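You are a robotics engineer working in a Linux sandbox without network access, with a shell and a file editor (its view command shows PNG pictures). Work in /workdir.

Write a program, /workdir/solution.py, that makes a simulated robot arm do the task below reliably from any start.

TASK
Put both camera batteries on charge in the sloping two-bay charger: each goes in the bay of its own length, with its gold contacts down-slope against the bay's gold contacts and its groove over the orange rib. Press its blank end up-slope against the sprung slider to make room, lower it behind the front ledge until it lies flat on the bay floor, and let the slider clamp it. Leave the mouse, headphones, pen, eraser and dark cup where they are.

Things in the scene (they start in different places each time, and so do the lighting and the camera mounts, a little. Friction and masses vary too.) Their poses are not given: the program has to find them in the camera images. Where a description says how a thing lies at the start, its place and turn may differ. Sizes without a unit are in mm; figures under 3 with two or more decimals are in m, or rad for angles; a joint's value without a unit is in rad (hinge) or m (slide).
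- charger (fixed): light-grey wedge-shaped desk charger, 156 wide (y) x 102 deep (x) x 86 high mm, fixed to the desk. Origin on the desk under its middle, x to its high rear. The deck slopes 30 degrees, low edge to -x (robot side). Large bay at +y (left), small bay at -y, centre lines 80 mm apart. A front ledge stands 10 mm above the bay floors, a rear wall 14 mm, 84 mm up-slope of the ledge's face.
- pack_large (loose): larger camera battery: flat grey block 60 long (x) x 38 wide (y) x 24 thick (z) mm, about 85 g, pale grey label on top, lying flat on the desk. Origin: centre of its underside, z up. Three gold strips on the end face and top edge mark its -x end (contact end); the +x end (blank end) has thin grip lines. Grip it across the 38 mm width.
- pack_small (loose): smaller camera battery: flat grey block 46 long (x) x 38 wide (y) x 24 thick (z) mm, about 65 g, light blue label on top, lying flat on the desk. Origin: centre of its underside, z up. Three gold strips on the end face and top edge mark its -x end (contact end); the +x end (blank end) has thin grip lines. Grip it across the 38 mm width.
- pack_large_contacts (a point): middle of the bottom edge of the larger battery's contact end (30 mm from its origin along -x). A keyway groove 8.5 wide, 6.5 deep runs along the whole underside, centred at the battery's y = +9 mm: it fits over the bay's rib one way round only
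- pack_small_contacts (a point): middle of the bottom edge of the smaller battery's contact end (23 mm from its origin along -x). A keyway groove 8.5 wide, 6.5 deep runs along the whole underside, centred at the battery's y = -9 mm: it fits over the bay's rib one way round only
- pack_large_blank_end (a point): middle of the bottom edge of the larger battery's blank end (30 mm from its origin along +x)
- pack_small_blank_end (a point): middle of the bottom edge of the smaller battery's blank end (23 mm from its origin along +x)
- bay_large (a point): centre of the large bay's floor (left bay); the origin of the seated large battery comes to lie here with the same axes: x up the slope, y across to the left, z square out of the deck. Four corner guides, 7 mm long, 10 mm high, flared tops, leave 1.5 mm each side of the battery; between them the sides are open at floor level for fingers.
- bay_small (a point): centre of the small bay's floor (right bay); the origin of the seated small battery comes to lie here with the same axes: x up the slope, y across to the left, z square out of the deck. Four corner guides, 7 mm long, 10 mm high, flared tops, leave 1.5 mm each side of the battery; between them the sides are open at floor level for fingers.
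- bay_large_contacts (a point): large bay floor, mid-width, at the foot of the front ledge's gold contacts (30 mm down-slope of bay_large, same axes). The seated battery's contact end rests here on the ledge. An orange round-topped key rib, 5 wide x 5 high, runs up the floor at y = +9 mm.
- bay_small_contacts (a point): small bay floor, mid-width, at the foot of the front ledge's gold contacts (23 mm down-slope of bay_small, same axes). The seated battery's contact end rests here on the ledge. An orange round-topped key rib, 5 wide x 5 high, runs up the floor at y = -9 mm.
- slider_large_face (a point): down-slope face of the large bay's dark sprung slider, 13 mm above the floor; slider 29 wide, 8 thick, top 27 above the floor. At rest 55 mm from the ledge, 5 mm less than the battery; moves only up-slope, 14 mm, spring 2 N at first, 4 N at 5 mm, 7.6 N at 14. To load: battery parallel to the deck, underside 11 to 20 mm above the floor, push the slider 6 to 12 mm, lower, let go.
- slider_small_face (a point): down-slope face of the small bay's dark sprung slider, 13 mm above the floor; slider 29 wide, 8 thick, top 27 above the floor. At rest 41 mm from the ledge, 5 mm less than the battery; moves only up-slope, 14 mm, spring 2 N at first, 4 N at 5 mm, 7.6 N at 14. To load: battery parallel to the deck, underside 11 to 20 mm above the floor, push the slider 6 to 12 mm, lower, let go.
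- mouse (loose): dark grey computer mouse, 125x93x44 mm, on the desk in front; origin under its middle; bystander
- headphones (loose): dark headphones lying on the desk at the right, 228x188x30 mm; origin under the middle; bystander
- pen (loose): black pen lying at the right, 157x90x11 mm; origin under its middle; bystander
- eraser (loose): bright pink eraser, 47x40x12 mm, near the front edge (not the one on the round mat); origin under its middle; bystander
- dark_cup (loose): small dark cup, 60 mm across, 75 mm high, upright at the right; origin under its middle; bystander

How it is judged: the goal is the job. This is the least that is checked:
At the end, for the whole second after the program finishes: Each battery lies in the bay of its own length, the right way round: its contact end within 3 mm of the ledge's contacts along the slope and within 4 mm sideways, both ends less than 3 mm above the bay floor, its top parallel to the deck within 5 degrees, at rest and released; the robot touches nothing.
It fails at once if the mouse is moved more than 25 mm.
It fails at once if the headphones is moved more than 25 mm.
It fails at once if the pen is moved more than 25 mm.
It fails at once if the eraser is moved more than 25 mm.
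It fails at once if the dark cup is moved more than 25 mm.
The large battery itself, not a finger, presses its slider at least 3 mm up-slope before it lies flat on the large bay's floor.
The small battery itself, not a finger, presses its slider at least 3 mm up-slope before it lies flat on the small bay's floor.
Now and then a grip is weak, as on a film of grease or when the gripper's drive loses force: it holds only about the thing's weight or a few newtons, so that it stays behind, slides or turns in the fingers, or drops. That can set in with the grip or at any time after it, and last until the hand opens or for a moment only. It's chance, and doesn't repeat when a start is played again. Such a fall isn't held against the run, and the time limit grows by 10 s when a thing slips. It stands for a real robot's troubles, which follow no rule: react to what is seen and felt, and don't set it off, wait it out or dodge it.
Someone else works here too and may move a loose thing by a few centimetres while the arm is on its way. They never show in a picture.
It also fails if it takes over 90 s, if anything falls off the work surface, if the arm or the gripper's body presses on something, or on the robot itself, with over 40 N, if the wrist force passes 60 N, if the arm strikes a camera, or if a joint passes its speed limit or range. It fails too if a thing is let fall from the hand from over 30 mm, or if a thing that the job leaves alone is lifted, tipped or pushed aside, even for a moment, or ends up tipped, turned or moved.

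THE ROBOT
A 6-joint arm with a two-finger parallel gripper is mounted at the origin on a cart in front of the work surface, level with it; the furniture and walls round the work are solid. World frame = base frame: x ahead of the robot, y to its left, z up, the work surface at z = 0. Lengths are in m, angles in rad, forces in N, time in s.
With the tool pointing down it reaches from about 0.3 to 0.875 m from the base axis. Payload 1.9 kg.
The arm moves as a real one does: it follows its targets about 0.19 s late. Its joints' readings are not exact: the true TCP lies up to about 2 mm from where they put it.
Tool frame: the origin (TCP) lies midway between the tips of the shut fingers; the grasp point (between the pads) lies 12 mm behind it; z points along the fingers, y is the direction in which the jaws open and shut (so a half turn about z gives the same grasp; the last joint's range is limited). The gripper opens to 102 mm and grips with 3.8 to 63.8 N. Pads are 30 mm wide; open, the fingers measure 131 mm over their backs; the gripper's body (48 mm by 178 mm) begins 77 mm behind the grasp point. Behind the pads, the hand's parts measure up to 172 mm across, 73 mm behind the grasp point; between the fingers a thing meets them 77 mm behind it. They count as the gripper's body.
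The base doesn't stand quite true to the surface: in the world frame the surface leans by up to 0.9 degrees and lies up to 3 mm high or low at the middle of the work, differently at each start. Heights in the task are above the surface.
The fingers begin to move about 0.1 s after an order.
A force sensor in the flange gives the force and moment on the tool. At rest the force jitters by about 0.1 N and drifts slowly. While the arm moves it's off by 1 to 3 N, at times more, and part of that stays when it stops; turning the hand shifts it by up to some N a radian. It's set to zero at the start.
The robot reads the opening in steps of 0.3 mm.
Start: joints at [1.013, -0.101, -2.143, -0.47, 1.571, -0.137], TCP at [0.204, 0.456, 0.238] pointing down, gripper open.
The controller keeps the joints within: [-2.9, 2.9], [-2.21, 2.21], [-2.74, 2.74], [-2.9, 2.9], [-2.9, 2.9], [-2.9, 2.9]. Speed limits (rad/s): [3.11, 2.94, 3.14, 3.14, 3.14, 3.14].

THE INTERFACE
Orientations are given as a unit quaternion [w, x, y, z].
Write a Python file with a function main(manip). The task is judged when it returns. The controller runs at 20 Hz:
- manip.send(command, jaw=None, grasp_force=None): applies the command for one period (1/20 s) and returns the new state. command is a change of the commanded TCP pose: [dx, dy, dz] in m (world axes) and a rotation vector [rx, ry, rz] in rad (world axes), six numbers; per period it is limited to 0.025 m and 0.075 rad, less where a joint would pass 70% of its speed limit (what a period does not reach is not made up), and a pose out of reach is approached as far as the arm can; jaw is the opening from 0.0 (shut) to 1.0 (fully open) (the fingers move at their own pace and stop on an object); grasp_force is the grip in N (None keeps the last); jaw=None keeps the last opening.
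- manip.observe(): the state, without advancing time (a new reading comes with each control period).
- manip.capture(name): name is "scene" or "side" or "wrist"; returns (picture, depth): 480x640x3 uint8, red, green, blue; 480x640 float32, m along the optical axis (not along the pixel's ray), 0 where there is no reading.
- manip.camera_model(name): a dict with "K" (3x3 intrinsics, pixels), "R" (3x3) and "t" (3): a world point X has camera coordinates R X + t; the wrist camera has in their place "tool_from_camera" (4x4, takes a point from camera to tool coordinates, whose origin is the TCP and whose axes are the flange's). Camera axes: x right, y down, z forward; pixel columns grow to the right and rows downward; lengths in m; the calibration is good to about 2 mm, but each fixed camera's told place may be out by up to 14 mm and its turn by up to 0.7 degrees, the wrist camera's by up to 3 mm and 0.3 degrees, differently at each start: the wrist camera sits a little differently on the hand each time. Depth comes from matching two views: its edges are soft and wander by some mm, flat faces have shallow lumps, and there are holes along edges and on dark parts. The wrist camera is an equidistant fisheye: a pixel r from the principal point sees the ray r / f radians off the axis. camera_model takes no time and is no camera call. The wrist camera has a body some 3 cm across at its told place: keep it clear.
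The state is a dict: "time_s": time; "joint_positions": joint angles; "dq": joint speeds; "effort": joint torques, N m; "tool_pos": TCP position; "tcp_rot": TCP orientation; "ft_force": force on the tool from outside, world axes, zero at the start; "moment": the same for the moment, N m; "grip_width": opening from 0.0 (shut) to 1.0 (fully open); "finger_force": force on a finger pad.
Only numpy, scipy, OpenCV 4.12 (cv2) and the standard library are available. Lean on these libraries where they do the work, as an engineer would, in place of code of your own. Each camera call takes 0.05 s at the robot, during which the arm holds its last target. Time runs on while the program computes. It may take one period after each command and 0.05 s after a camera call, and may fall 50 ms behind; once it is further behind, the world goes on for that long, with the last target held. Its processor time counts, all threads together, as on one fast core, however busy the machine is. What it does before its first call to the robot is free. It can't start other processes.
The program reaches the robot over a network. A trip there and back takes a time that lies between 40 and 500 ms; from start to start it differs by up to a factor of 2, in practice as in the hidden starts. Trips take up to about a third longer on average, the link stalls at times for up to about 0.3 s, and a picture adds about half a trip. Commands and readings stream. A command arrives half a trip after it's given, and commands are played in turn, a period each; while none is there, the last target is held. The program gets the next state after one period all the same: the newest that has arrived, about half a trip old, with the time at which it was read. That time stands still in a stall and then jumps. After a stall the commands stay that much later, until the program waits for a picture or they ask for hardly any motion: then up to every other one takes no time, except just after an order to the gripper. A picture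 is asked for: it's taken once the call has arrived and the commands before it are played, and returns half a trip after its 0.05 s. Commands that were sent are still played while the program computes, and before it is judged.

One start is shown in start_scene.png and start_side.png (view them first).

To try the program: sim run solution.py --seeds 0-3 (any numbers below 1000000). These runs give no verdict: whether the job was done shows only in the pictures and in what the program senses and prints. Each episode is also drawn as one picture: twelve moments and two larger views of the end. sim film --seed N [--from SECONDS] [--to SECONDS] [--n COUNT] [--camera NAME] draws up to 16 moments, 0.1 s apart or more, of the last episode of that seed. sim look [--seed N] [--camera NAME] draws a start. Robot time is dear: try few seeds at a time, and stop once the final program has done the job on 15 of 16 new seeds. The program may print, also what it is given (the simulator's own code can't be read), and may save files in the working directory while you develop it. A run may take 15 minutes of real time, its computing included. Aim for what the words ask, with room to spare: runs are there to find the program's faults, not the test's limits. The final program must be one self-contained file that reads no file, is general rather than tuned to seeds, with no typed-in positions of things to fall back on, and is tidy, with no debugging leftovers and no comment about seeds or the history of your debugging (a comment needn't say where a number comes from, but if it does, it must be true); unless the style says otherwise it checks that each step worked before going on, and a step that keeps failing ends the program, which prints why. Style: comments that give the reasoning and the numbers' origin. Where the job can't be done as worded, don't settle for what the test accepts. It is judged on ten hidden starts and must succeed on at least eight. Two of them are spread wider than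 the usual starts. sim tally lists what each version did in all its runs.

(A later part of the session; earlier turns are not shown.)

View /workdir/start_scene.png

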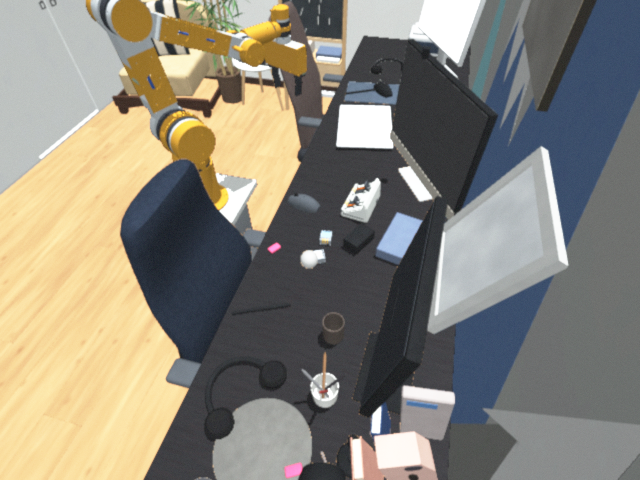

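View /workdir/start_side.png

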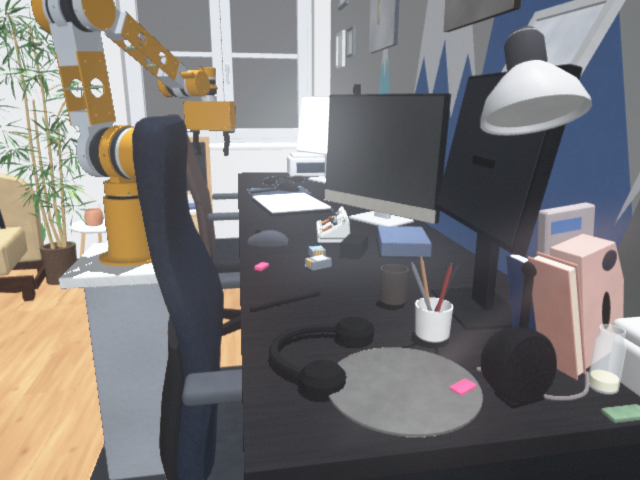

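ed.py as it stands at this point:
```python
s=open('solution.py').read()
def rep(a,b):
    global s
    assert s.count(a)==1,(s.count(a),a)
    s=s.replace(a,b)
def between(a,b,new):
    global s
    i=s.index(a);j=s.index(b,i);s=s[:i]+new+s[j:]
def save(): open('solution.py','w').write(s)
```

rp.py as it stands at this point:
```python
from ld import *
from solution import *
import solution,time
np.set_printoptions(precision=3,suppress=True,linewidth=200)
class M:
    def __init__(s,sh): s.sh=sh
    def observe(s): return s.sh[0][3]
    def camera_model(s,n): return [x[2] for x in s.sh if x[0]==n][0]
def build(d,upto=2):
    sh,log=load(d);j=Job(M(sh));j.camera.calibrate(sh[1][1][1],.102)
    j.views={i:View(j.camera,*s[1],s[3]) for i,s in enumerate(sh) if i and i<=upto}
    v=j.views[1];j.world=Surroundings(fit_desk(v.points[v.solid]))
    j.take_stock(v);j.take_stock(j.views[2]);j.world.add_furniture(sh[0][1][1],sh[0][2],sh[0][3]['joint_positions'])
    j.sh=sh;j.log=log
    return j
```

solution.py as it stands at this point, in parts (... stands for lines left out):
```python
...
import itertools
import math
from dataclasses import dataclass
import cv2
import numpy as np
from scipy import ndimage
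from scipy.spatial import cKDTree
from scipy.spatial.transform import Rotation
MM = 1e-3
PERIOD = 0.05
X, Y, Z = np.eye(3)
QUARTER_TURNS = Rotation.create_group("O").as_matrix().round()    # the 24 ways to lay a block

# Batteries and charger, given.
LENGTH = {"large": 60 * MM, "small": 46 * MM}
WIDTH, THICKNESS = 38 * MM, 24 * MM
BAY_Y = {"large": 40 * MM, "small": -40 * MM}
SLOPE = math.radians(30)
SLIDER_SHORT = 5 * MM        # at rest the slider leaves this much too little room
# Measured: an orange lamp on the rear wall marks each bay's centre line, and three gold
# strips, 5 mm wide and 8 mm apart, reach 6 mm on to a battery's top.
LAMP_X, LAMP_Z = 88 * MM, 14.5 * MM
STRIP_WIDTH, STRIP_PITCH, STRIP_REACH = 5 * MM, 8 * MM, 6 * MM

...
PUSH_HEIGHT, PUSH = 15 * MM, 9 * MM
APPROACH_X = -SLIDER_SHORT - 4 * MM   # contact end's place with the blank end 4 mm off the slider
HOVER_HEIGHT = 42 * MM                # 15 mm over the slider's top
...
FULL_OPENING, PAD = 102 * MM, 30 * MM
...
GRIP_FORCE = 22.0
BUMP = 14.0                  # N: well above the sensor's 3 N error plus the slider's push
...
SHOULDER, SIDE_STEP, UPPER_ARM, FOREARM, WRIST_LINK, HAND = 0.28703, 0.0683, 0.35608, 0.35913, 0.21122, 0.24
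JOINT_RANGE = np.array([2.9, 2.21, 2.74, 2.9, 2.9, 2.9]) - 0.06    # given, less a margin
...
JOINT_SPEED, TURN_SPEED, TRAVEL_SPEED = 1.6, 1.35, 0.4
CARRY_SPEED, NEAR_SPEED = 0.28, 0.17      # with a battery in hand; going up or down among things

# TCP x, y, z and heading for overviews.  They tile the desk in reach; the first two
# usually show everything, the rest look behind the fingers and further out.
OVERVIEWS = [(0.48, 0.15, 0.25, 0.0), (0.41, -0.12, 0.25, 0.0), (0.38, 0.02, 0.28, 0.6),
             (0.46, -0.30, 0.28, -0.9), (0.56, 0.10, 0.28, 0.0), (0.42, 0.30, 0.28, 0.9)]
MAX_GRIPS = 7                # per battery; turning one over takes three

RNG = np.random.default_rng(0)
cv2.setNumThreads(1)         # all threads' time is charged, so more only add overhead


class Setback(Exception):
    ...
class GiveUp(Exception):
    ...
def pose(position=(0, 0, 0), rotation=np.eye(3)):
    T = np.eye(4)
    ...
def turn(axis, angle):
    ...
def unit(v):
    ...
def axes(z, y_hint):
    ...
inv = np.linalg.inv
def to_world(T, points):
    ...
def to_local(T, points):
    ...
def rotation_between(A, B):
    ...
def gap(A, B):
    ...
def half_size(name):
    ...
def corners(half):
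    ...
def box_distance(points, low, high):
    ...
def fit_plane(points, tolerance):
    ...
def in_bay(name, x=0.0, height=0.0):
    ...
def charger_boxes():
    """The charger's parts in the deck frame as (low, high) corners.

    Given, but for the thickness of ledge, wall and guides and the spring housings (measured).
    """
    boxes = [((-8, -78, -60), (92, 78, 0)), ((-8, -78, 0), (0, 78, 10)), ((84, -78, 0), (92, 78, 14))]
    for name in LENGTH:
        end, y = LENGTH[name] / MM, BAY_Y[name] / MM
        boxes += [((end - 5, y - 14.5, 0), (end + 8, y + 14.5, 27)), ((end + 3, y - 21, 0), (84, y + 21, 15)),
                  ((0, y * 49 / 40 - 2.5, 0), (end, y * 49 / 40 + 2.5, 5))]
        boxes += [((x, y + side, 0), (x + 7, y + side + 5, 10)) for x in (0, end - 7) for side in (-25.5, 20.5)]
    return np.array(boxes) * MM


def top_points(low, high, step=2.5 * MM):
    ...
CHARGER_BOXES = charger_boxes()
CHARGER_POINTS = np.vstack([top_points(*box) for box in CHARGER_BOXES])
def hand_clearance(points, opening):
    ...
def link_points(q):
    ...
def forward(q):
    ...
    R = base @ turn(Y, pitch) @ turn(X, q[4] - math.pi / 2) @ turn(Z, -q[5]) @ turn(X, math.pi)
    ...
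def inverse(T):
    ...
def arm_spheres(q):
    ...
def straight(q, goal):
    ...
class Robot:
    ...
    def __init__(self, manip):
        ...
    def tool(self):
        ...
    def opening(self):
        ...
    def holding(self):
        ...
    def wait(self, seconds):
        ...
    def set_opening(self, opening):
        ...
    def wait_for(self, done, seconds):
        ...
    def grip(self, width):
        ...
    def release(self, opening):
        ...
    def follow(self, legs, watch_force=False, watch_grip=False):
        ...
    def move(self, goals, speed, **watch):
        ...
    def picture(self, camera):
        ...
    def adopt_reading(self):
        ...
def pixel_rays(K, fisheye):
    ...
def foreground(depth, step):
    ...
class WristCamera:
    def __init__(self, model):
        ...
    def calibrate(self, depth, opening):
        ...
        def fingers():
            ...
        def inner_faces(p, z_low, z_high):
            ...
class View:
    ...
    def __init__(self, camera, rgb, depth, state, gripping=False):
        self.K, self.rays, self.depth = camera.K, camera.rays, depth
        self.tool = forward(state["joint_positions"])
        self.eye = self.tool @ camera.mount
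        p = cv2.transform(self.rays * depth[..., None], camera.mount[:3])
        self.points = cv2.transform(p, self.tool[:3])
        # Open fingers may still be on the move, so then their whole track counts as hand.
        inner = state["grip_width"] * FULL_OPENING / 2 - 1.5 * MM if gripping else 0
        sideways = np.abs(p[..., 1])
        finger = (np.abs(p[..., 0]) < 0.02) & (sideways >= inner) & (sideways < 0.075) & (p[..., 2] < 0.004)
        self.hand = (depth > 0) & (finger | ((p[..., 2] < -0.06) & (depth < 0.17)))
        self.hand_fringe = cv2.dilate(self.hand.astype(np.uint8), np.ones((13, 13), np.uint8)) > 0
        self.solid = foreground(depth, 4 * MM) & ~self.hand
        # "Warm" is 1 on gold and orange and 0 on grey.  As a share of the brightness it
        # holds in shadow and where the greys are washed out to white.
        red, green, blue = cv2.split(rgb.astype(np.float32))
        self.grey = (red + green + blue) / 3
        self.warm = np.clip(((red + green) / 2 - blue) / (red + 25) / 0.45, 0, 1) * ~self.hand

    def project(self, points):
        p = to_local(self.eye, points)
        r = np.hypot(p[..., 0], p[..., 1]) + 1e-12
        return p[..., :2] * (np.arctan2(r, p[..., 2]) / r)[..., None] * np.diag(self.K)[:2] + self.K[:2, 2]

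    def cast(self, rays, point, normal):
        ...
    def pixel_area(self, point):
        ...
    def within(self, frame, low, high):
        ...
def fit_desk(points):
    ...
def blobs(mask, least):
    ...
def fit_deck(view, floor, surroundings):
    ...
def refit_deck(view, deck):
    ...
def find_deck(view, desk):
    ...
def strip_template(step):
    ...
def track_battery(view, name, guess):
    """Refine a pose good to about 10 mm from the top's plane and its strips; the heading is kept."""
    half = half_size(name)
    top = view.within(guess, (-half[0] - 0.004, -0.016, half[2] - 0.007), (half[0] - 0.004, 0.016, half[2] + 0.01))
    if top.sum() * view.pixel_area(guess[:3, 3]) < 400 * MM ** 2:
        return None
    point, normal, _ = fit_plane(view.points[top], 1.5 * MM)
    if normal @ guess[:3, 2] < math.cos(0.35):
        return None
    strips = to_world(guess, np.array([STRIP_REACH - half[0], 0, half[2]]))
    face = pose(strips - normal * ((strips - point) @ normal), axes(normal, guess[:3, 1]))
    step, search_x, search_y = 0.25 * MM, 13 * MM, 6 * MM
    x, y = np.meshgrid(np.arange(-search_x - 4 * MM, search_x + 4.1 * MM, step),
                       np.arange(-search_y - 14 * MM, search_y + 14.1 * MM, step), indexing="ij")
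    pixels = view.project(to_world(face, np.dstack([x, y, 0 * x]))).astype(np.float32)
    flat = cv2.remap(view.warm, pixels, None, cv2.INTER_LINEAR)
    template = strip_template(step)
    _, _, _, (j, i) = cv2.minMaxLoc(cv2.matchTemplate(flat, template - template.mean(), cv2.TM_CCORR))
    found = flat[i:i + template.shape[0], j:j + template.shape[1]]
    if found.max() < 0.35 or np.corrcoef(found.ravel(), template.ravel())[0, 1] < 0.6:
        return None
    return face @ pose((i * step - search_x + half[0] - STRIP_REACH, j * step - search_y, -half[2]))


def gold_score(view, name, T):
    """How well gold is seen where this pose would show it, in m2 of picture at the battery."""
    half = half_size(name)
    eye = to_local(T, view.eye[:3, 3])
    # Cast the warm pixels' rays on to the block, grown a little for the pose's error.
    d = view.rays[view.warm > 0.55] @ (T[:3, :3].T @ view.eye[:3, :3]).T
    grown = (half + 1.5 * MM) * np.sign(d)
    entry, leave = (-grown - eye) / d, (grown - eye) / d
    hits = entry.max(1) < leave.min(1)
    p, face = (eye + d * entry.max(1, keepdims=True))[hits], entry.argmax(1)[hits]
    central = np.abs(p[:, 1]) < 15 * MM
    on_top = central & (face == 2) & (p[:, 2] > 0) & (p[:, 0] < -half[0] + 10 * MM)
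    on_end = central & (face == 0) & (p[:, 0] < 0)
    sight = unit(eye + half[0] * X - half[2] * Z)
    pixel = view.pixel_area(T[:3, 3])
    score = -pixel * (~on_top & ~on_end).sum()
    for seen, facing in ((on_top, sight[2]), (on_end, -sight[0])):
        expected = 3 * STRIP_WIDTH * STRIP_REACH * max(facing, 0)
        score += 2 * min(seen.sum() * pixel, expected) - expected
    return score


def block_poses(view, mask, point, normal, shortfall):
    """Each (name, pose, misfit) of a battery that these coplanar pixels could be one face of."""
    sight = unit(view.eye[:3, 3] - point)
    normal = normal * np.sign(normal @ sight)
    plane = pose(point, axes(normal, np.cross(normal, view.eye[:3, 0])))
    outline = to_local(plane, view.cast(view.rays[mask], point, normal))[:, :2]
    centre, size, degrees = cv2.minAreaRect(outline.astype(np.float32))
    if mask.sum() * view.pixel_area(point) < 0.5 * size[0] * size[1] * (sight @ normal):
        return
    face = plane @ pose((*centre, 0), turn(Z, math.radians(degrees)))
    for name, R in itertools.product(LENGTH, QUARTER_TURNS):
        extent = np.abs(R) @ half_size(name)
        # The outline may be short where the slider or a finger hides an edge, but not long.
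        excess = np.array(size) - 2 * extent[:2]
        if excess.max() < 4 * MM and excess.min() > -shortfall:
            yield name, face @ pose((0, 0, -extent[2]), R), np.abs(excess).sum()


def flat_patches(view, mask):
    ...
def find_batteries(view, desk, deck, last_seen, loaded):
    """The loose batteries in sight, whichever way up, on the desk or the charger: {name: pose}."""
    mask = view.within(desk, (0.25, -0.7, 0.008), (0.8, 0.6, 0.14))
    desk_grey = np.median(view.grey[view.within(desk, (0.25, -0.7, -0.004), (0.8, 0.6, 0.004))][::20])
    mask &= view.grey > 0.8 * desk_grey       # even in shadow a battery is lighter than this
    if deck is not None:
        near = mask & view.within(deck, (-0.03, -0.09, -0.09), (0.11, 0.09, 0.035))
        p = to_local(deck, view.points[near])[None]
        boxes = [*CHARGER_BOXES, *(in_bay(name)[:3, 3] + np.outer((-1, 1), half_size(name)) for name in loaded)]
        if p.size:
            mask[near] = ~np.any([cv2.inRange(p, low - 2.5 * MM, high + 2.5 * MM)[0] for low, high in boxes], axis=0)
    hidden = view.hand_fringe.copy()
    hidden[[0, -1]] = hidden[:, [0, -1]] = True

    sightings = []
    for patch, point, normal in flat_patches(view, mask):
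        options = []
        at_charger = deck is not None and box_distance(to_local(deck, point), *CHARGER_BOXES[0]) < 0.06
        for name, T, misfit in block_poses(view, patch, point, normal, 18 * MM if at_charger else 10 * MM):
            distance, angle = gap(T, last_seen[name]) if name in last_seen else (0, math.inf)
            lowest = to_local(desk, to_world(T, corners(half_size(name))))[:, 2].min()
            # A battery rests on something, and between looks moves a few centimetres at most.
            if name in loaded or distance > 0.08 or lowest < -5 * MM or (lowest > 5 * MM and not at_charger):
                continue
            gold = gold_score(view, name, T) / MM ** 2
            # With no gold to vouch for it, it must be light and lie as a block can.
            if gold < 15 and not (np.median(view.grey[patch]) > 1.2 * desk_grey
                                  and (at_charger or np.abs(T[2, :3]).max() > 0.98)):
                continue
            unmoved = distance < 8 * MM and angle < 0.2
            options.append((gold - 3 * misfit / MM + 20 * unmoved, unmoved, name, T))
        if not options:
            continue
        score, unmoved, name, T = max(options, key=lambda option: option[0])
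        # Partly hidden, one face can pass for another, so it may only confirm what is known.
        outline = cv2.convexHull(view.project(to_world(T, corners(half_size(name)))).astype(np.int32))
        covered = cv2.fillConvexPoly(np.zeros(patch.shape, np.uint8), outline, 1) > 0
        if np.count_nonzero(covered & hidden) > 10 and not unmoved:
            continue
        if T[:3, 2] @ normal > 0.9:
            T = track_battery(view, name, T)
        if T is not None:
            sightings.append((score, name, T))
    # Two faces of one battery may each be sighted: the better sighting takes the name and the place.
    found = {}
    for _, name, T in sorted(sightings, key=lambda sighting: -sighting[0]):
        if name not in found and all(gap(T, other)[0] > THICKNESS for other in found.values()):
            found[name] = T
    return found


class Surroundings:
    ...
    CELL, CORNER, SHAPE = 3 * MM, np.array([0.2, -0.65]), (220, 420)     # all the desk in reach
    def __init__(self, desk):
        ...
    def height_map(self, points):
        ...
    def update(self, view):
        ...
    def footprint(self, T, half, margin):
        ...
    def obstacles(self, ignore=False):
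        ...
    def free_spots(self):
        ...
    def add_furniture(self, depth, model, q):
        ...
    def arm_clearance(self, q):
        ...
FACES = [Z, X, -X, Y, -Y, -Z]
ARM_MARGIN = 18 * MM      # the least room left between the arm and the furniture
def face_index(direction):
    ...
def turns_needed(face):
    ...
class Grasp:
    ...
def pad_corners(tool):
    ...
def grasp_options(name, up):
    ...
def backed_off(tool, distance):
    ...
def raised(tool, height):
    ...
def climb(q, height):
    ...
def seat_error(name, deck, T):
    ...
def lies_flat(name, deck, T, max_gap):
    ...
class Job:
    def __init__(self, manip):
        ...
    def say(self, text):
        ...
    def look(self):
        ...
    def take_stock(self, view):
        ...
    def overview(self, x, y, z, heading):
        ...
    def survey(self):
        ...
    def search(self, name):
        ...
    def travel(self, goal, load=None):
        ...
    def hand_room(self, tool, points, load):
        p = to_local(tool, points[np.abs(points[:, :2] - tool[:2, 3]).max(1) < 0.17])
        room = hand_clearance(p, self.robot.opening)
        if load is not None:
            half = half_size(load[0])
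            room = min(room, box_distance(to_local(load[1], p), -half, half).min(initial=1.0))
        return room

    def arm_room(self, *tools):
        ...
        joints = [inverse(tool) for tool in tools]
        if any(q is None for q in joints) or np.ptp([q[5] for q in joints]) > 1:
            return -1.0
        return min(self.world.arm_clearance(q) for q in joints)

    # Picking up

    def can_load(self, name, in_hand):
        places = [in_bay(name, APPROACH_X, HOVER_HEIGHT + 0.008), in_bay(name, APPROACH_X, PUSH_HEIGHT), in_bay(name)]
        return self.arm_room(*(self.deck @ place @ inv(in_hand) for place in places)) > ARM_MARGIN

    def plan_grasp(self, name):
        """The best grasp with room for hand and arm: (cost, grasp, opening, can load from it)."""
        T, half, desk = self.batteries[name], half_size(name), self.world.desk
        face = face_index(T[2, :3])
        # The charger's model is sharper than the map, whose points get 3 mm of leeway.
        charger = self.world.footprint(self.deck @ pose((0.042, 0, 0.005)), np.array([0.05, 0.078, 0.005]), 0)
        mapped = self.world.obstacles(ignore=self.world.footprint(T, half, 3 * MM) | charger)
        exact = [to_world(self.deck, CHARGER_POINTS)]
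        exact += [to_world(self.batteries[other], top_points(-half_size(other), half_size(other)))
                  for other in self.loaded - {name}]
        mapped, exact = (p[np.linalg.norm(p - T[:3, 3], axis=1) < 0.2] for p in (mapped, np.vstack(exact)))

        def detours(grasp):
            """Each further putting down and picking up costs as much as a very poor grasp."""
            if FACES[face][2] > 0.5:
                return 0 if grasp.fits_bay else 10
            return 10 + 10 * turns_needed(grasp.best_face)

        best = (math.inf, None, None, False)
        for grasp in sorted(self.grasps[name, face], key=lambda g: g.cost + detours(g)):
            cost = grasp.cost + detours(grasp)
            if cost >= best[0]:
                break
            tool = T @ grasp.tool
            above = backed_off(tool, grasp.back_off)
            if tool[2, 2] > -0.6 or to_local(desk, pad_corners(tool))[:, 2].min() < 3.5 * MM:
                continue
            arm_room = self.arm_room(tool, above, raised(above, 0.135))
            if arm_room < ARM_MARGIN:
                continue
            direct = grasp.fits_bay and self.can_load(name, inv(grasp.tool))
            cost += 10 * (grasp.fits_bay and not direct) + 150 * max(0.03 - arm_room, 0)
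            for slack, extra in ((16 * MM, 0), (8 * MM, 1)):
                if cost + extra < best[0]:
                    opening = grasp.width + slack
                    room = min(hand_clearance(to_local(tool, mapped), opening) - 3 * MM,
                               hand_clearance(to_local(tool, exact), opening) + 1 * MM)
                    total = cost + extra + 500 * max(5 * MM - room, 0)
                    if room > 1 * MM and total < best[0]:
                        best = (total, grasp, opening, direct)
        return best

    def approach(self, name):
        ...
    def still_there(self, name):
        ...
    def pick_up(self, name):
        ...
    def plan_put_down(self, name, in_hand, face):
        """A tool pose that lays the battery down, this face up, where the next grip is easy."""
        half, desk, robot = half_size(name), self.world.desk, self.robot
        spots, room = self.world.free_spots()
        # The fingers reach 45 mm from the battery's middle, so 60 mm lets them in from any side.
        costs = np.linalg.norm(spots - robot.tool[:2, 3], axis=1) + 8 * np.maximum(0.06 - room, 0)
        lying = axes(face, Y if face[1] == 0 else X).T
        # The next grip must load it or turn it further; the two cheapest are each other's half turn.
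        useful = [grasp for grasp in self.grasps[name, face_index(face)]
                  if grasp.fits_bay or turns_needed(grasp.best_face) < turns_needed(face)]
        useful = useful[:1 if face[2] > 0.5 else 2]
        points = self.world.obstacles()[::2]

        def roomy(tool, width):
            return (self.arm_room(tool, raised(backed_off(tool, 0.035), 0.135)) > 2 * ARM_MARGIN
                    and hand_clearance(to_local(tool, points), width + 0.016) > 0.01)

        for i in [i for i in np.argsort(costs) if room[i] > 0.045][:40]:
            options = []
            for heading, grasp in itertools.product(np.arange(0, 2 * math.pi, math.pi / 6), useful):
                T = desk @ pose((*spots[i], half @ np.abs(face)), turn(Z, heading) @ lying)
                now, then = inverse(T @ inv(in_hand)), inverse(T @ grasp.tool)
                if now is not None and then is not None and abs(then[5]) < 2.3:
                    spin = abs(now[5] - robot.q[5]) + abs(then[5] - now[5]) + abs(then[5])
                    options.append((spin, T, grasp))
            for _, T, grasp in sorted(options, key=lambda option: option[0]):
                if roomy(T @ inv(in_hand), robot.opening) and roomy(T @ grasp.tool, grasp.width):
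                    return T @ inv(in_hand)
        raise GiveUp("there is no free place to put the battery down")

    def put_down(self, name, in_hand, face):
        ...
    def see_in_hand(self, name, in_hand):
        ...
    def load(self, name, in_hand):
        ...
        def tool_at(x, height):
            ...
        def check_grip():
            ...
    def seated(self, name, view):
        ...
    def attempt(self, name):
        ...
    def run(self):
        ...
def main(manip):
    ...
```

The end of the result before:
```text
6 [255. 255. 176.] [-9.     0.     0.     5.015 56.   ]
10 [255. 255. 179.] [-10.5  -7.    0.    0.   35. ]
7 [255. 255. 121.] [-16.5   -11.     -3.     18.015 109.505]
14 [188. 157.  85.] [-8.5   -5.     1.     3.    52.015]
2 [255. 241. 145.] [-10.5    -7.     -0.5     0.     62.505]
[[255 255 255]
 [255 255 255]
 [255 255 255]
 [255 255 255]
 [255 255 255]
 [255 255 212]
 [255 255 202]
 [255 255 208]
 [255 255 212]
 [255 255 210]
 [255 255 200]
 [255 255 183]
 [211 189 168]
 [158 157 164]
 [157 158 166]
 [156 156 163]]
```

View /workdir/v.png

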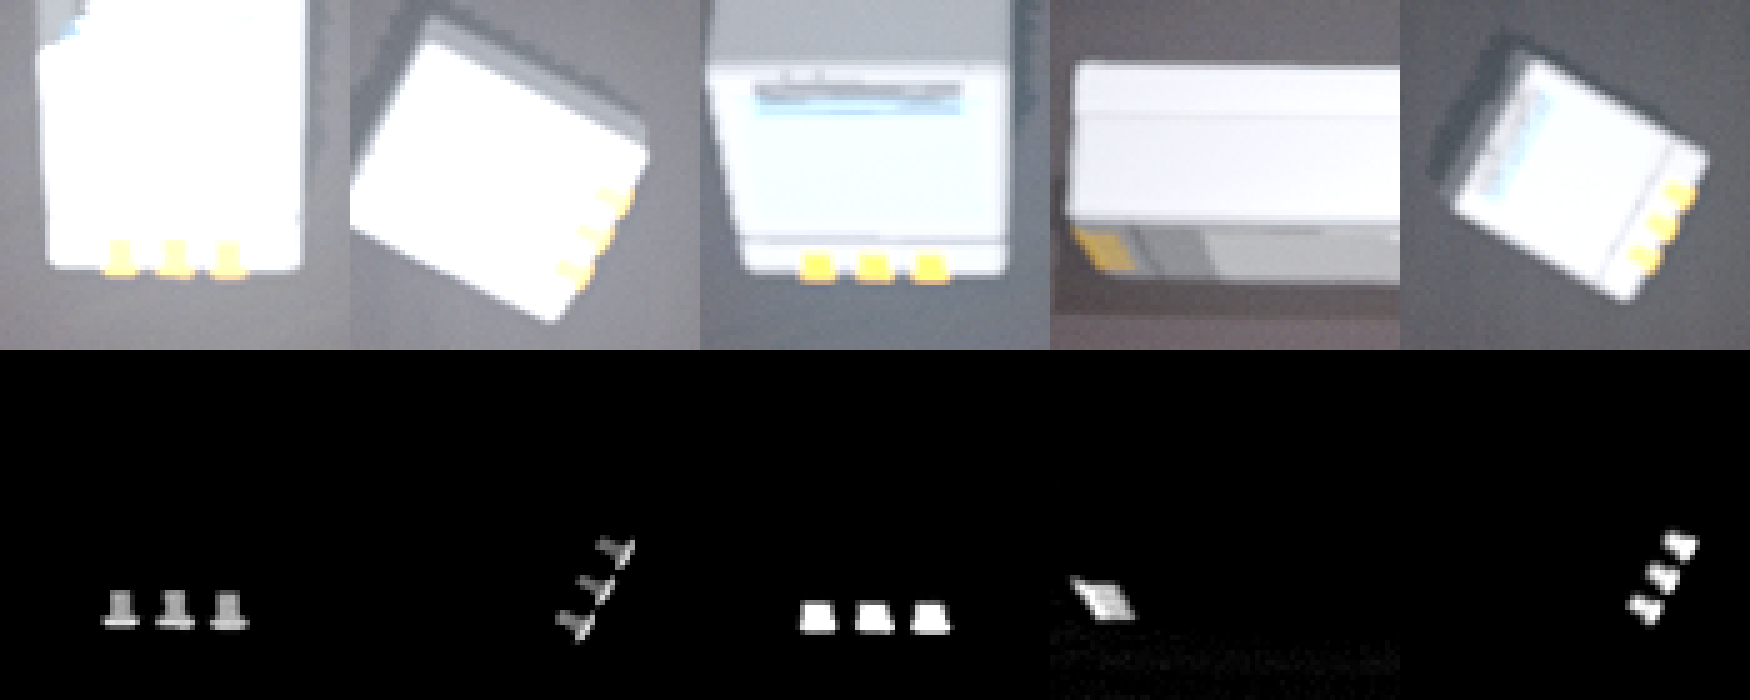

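```bash
cd /workdir; python3 - <<'E'
from ed import *
between('''        # "Warm" is 1''','''    def project''','''        # "Warm" is 1 on gold and orange and 0 on grey; as a share of the brightness it holds in shadow.
        red, green, blue = cv2.split(rgb.astype(np.float32))
        self.grey = (red + green + blue) / 3
        yellowness = ((red + green) / 2 - blue) * ~self.hand
        self.warm = np.clip(yellowness / (0.45 * (red + 25)), 0, 1)
        # In glare a battery's top clips to white and its strips keep only some 50 levels of
        # yellowness (measured), so "gold" asks less of clipped pixels.
        self.gold = np.where(green > 250, np.clip(yellowness / 35, 0, 1), self.warm)

''')
rep("flat = cv2.remap(view.warm,","flat = cv2.remap(view.gold,")
rep("found.max() < 0.35","found.max() < 0.25")
rep('''    # Cast the warm pixels' rays on to the block, grown a little for the pose's error.
    d = view.rays[view.warm > 0.55]''','''    # Cast the gold pixels' rays on to the block, grown a little for the pose's error.
    d = view.gold_rays''')
rep('''self.warm)

    def project''','''self.warm)
        self.gold_rays = self.rays[(self.gold > 0.5) & ~self.hand_fringe]

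    def project''')
rep('''    on_end = central & (face == 0) & (p[:, 0] < 0)
''','''    on_end = central & (face == 0) & (p[:, 0] < 0) & (p[:, 2] > -3 * MM)    # they end half way down
''')
rep('''def block_poses''','''def groove_missing(view, name, T):
    """True if this pose turns the underside to the camera but no groove is there to see."""
    half = half_size(name)
    if unit(to_local(T, view.eye[:3, 3]))[2] > -0.6:
        return False
    line = np.linspace(-0.6, 0.6, 25)[:, None] * half * X + (0, GROOVE_Y[name], -half[2])
    u, v = np.clip(np.rint(view.project(to_world(T, line))), 0, (639, 479)).astype(int).T
    depths = to_local(T, view.points[v, u][view.depth[v, u] > 0])[:, 2] + half[2]
    return len(depths) > 5 and np.median(depths) < 2 * MM      # it is 6.5 mm deep, but stereo blurs it


def block_poses''')
rep('''SLOPE = math''','''GROOVE_Y = {"large": 9 * MM, "small": -9 * MM}      # also the rib's place in its bay
SLOPE = math''')
rep('''        end, y = LENGTH[name] / MM, BAY_Y[name] / MM
''','''        end, y, rib = LENGTH[name] / MM, BAY_Y[name] / MM, (BAY_Y[name] + GROOVE_Y[name]) / MM
''')
rep("((0, y * 49 / 40 - 2.5, 0), (end, y * 49 / 40 + 2.5, 5))","((0, rib - 2.5, 0), (end, rib + 2.5, 5))")
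rep('''            gold = gold_score(view, name, T) / MM ** 2
''','''            if groove_missing(view, name, T):
                continue
            gold = gold_score(view, name, T) / MM ** 2
''')
rep('''        if T[:3, 2] @ normal > 0.9:
            T = track_battery(view, name, T)
        if T is not None:
            sightings.append((score, name, T))
''','''        # A top must show its strips, unless it is known already and glare has wiped them out.
        if T[:3, 2] @ normal > 0.9:
            refined = track_battery(view, name, T)
            if refined is None and not unmoved:
                continue
            T = T if refined is None else refined
        sightings.append((score, name, T))
''')
rep("MAX_GRIPS = 7 ","MAX_GRIPS = 9 ")
rep('''            room = min(room, box_distance(to_local(load[1], p), -half, half).min(initial=1.0))
''','''            # 7 mm more round the battery, which may sag in a weak grip.
            room = min(room, box_distance(to_local(load[1], p), -half, half).min(initial=1.0) - 7 * MM)
''')
rep('''        useful = [grasp for grasp in self.grasps[name, face_index(face)]
                  if grasp.fits_bay or turns_needed(grasp.best_face) < turns_needed(face)]
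        useful = useful[:1 if face[2] > 0.5 else 2]
''','''        useful = (grasp for grasp in self.grasps[name, face_index(face)]
                  if turns_needed(grasp.best_face) < turns_needed(face) or self.can_load(name, grasp))
        useful = list(itertools.islice(useful, 1 if face[2] > 0.5 else 2))
        if not useful:
            raise GiveUp(f"the arm cannot reach the {name} bay with any grip")
''')
between("    def can_load","    def plan_grasp",'''    def can_load(self, name, grasp):
        places = [in_bay(name, APPROACH_X, HOVER_HEIGHT + 0.008), in_bay(name, APPROACH_X, PUSH_HEIGHT), in_bay(name, 0, -0.004)]
        return grasp.fits_bay and self.arm_room(*(self.deck @ place @ grasp.tool for place in places)) > ARM_MARGIN

''')
rep("direct = grasp.fits_bay and self.can_load(name, inv(grasp.tool))","direct = self.can_load(name, grasp)")
save()
E
cat > t2.py <<'E'
from rp import *
import sys
for d in sys.argv[1:]:
  j=build(d);print(d)
  for i,s in enumerate(j.sh):
    if i==0: continue
    grip=s[3]['finger_force']>1
    if grip: continue
    v=View(j.camera,*s[1],s[3],grip);t=time.time()
    b=find_batteries(v,j.world.desk,j.deck,{},set())
    print(i,round(s[3]['time_s'],1),round(time.time()-t,2),' | '.join(f"{k} {np.round(T[:3,3]*1e3).astype(int)} x{np.round(T[:3,0],1)} z{np.round(T[:3,2],1)}" for k,T in sorted(b.items())))
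E
python3 t2.py d/r_265493_2029 d/r_265493_2027
cat > t3.py <<'E'
from rp import *
j=build('d/r_265493_2027');j.say=print
j.robot.follow=lambda legs,**k:legs
for yaw in (-.45,0,.45):
 print('yaw',yaw)
 for y in (.06,.12,.18,.26,.34,.40):
  row=[]
  for x in (.34,.37,.40,.43,.47,.52,.58,.63):
    j.deck=pose((x,y,.024),turn(Z,yaw)@turn(Y,-SLOPE))
    j.world.heights[:]=0;h=j.world.height_map(to_world(j.deck,CHARGER_POINTS));j.world.heights=np.nan_to_num(h)
    c=''
    for n in LENGTH:
      g=next((g for g in j.grasps[n,0] if j.can_load(n,g)),None)
      if g is None: c+='  --- ';continue
      ok='';hov=j.deck@in_bay(n,APPROACH_X,HOVER_HEIGHT)@g.tool;j.robot.state=dict(j.robot.state,grip_width=.37)
      st=pose((.47,-.15,.042),turn(Z,1))@g.tool
      try:
        j.robot.q=inverse(st);L=j.travel(hov,(n,inv(g.tool)));z=forward(L[1][0][-1])[2,3]
        j.robot.q=inverse(hov);j.travel(st,(n,inv(g.tool)))
      except Exception as e: ok='!';z=0
      c+=f'{np.degrees(np.arcsin(g.tool[0,2])):3.0f}/{z*100:2.0f}{ok}'
    row.append(c)
  print(y,' |'.join(row))
E
python3 t3.py
```

```text
d/r_265493_2029
1 2.0 0.12 large [459   8  11] x[-0.5  0.9  0. ] z[ 0. -0.  1.] | small [ 440 -214   10] x[0.5 0.9 0. ] z[-0. -0.  1.]
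2 3.8 0.15 large [458  10  12] x[-0.4  0.9 -0. ] z[-0. -0.  1.] | small [ 439 -213   12] x[ 0.4  0.9 -0. ] z[0. 0. 1.]
3 6.4 0.08 large [460   6  12] x[-0.4  0.9  0. ] z[ 0. -0.  1.]
4 7.6 0.08 large [461   6  12] x[-0.4  0.9 -0. ] z[-0. -0.  1.]
5 13.5 0.06 large [513 135  17] x[0.2 1.  0. ] z[-1.   0.2  0. ]
6 16.0 0.08 small [ 438 -216   13] x[0.5 0.9 0. ] z[-0. -0.  1.]
7 17.4 0.09 small [ 438 -215   14] x[0.4 0.9 0. ] z[-0.  0.  1.]
8 18.9 0.08 small [ 438 -216   13] x[0.5 0.9 0. ] z[-0. -0.  1.]
9 20.2 0.09 small [ 438 -215   13] x[0.5 0.9 0. ] z[-0.  0.  1.]
10 22.3 0.09 small [ 438 -216   13] x[0.5 0.9 0. ] z[-0. -0.  1.]
11 24.8 0.09 large [514 133  18] x[ 0.2  1.  -0. ] z[ 1.  -0.2  0. ]
12 26.1 0.09 large [513 133  18] x[0.2 1.  0. ] z[ 1.  -0.2  0. ]
13 35.5 0.11 large [586  92  19] x[1. 0. 0.] z[-0.  1.  0.]
14 39.6 0.15 large [584  97  17] x[-1.  0. -0.] z[ 0.  1. -0.] | small [ 439 -215   11] x[ 0.4  0.9 -0. ] z[0. 0. 1.]
15 41.5 0.09 large [584  96  19] x[-1. -0. -0.] z[-0.  1. -0.]
16 42.8 0.06 large [585  95  19] x[-1.  0. -0.] z[ 0.  1. -0.]
17 51.8 0.08 small [ 438 -216   13] x[0.4 0.9 0. ] z[-0. -0.  1.]
18 53.1 0.1 small [ 438 -215   13] x[0.5 0.9 0. ] z[-0. -0.  1.]
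19 54.4 0.08 small [ 438 -215   13] x[0.5 0.9 0. ] z[-0. -0.  1.]
20 55.7 0.07 small [ 439 -216   13] x[0.5 0.9 0. ] z[-0. -0.  1.]
22 62.9 0.09 large [561  23  18] x[-1.  0. -0.] z[0. 1. 0.]
23 65.1 0.13 large [561  26  18] x[-1. -0. -0.] z[-0.  1. -0.] | small [408 213  10] x[0.9 0.3 0. ] z[-0. -0.  1.]
24 66.4 0.11 large [560  26  17] x[-1. -0.  0.] z[-0.  1. -0.] | small [408 213  10] x[0.9 0.3 0. ] z[-0. -0.  1.]
25 67.8 0.11 small [409 212  10] x[0.9 0.3 0. ] z[-0. -0.  1.]
29 77.3 0.08 large [561  25  18] x[-1.  0. -0.] z[ 0.  1. -0.] | small [501 234  47] x[0.8 0.2 0.5] z[-0.5 -0.1  0.9]
30 80.3 0.1 large [561  25  17] x[-1. -0. -0.] z[-0.  1. -0.]
31 81.6 0.08 large [562  25  18] x[-1.  0. -0.] z[ 0.  1. -0.]
d/r_265493_2027
1 2.1 0.09 small [487 -21  14] x[ 0.4 -0.9  0. ] z[-0.  0.  1.]
2 3.8 0.12 large [ 576 -332   16] x[-0.6  0.8  0. ] z[-0. -0.  1.] | small [484 -21  14] x[ 0.4 -0.9  0. ] z[-0.  0.  1.]
3 5.8 0.07 small [487 -21  14] x[ 0.4 -0.9  0. ] z[-0.  0.  1.]
4 7.0 0.08 small [488 -22  14] x[ 0.4 -0.9  0. ] z[-0.  0.  1.]
5 12.4 0.1 small [552 103  13] x[ 0.5 -0.8  0. ] z[-0.  0.  1.]
6 14.2 0.1 small [553 103  14] x[ 0.5 -0.8  0. ] z[-0.  0.  1.]
7 15.5 0.09 small [554 103  14] x[ 0.5 -0.8  0. ] z[-0.  0.  1.]
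8 19.4 0.09 small [552 102  14] x[ 0.5 -0.8  0. ] z[-0.  0.  1.]
9 21.2 0.1 small [553 103  14] x[ 0.5 -0.8  0. ] z[-0.  0.  1.]
10 22.5 0.09 small [553 103  14] x[ 0.5 -0.8  0. ] z[-0.  0.  1.]
12 29.1 0.05 
13 31.7 0.08 small [477 203  23] x[ 0. -0.  1.] z[-1.   0.1  0. ]
14 34.8 0.09 large [ 576 -339   17] x[-0.6  0.8 -0. ] z[-0.  0.  1.]
15 38.1 0.09 large [ 575 -336   17] x[-0.6  0.8 -0. ] z[-0. -0.  1.]
16 39.5 0.08 large [ 575 -336   17] x[-0.6  0.8 -0. ] z[-0. -0.  1.]
18 49.1 0.07 large [ 612 -239   17] x[0.5 0.9 0. ] z[-0. -0.  1.]
19 50.4 0.07 large [ 613 -238   17] x[0.5 0.9 0. ] z[-0. -0.  1.]
20 54.4 0.09 large [ 614 -236   17] x[0.5 0.9 0. ] z[-0. -0.  1.]
21 56.1 0.07 large [ 613 -239   17] x[0.5 0.9 0. ] z[-0. -0.  1.]
22 57.4 0.06 large [ 614 -239   17] x[0.5 0.9 0. ] z[-0. -0.  1.]
26 69.0 0.08 large [571 264  52] x[ 0.8 -0.1  0.5] z[-0.5  0.1  0.9]
27 71.3 0.4 small [478 203  23] x[-0.  0.  1.] z[ 1.  -0.1  0. ]
28 72.7 0.25 small [477 203  23] x[-0. -0.  1.] z[ 1.  -0.1  0. ]
29 83.6 0.13 large [571 264  52] x[ 0.9 -0.1  0.5] z[-0.5  0.1  0.9] | small [416 144  23] x[-0.  0.  1.] z[-0.5  0.9 -0. ]
30 84.9 0.1 small [415 145  22] x[0. 0. 1.] z[-0.4  0.9 -0. ]
32 96.6 0.08 small [396 213  12] x[-0.9  0.5 -0. ] z[-0. -0.  1.]
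33 98.0 0.07 small [396 213  11] x[-0.9  0.5 -0. ] z[-0.  0.  1.]
37 109.0 0.1 small [552 186  49] x[ 0.8 -0.1  0.5] z[-0.5  0.1  0.9]
38 109.7 0.09 small [552 186  50] x[ 0.8 -0.1  0.5] z[-0.5  0.1  0.9]
yaw -0.45
0.06   ---   ---  |-30/13  ---  |-20/14  ---  |  0/17-30/14 |  0/13  0/13 |  0/14  0/14 |  0/11  0/11 |  0/11  0/11
0.12 -30/13  ---  |-20/13  ---  |  0/17  ---  |  0/17-30/13 |  0/14  0/17 |  0/13  0/13 |  0/13  0/11 |  0/11  0/11
0.18  10/ 0!  ---  |  0/17  ---  |  0/14-30/13 |  0/14 10/ 0! |  0/14  0/14 |  0/14  0/14 |  0/13  0/11 |  0/11  0/11
0.26   0/13-30/14 |  0/14 20/ 0! |  0/14  0/17 |  0/13  0/13 |  0/13  0/14 |  0/14  0/13 |  0/13  0/11 |  0/13  0/11
0.34   0/13  0/13 |  0/13  0/17 |  0/13  0/14 |  0/13  0/13 |  0/13  0/13 |  0/14  0/14 |  0/14  0/11 |  ---   0/11
0.4   0/13  0/14 |  0/13  0/14 |  0/14  0/13 |  0/14  0/13 |  0/14  0/13 |  0/13  0/13 | 10/14  0/13 |  ---   0/11
yaw 0
0.06   ---   ---  |  ---   ---  |-30/14  ---  |-20/14-30/11 |  0/14  0/11 |  0/13  0/11 |  0/11  0/ 9 |  0/ 9  0/ 9
0.12   ---   ---  |-30/14  ---  |-20/14-30/11 |  0/13-30/11 |  0/14  0/14 |  0/14  0/11 |  0/11  0/10 |  0/10  0/ 9
0.18 -30/14  ---  |-20/14  ---  |  0/14-30/11 |  0/14  0/11 |  0/13  0/13 |  0/13  0/11 |  0/11  0/11 |  0/10  0/10
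0.26   0/17-30/11 |  0/17-30/11 |  0/13  0/11 |  0/14  0/14 |  0/14  0/11 |  0/11  0/11 |  0/11  0/11 |  0/ 9  0/10
0.34   0/13  0/14 |  0/14  0/13 |  0/13  0/14 |  0/13  0/11 |  0/14  0/11 |  0/11  0/11 |  0/11  0/11 |  0/11  0/ 9
0.4   0/13  0/14 |  0/13  0/14 |  0/14  0/14 |  0/14  0/11 |  0/13  0/11 |  0/14  0/11 |  0/11  0/11 | 10/14  0/10
yaw 0.45
0.06   ---   ---  |  ---   ---  |-30/11-30/ 9 |-30/11-20/10 |  0/11  0/11 |  0/11  0/ 9 |  0/ 9  0/ 8 |  0/ 8  0/ 8
0.12   ---   ---  |  ---   ---  |-30/11-30/ 9 |-20/11-20/ 9 |  0/13  0/11 |  0/11  0/10 |  0/ 9  0/ 8 |  0/ 8  0/ 8
0.18   ---   ---  |-30/11-30/ 9 |-20/11-30/ 9 |  0/14  0/11 |  0/11  0/11 |  0/10  0/ 9 |  0/ 9  0/ 8 |  0/ 8  0/ 8
0.26 -20/13-30/ 9 |  0/14-20/ 9 |  0/13  0/11 |  0/14  0/11 |  0/11  0/10 |  0/10  0/ 9 |  0/10  0/10 |  0/10  0/ 8
0.34   0/14  0/11 |  0/13  0/11 |  0/13  0/11 |  0/11  0/11 |  0/11  0/ 9 |  0/ 9  0/10 |  0/10  0/10 |  0/ 9  0/ 8
0.4   0/14  0/11 |  0/14  0/11 |  0/11  0/11 |  0/11  0/10 |  0/11  0/ 9 |  0/ 9  0/10 |  0/10  0/ 9 |  0/10  0/ 9
```

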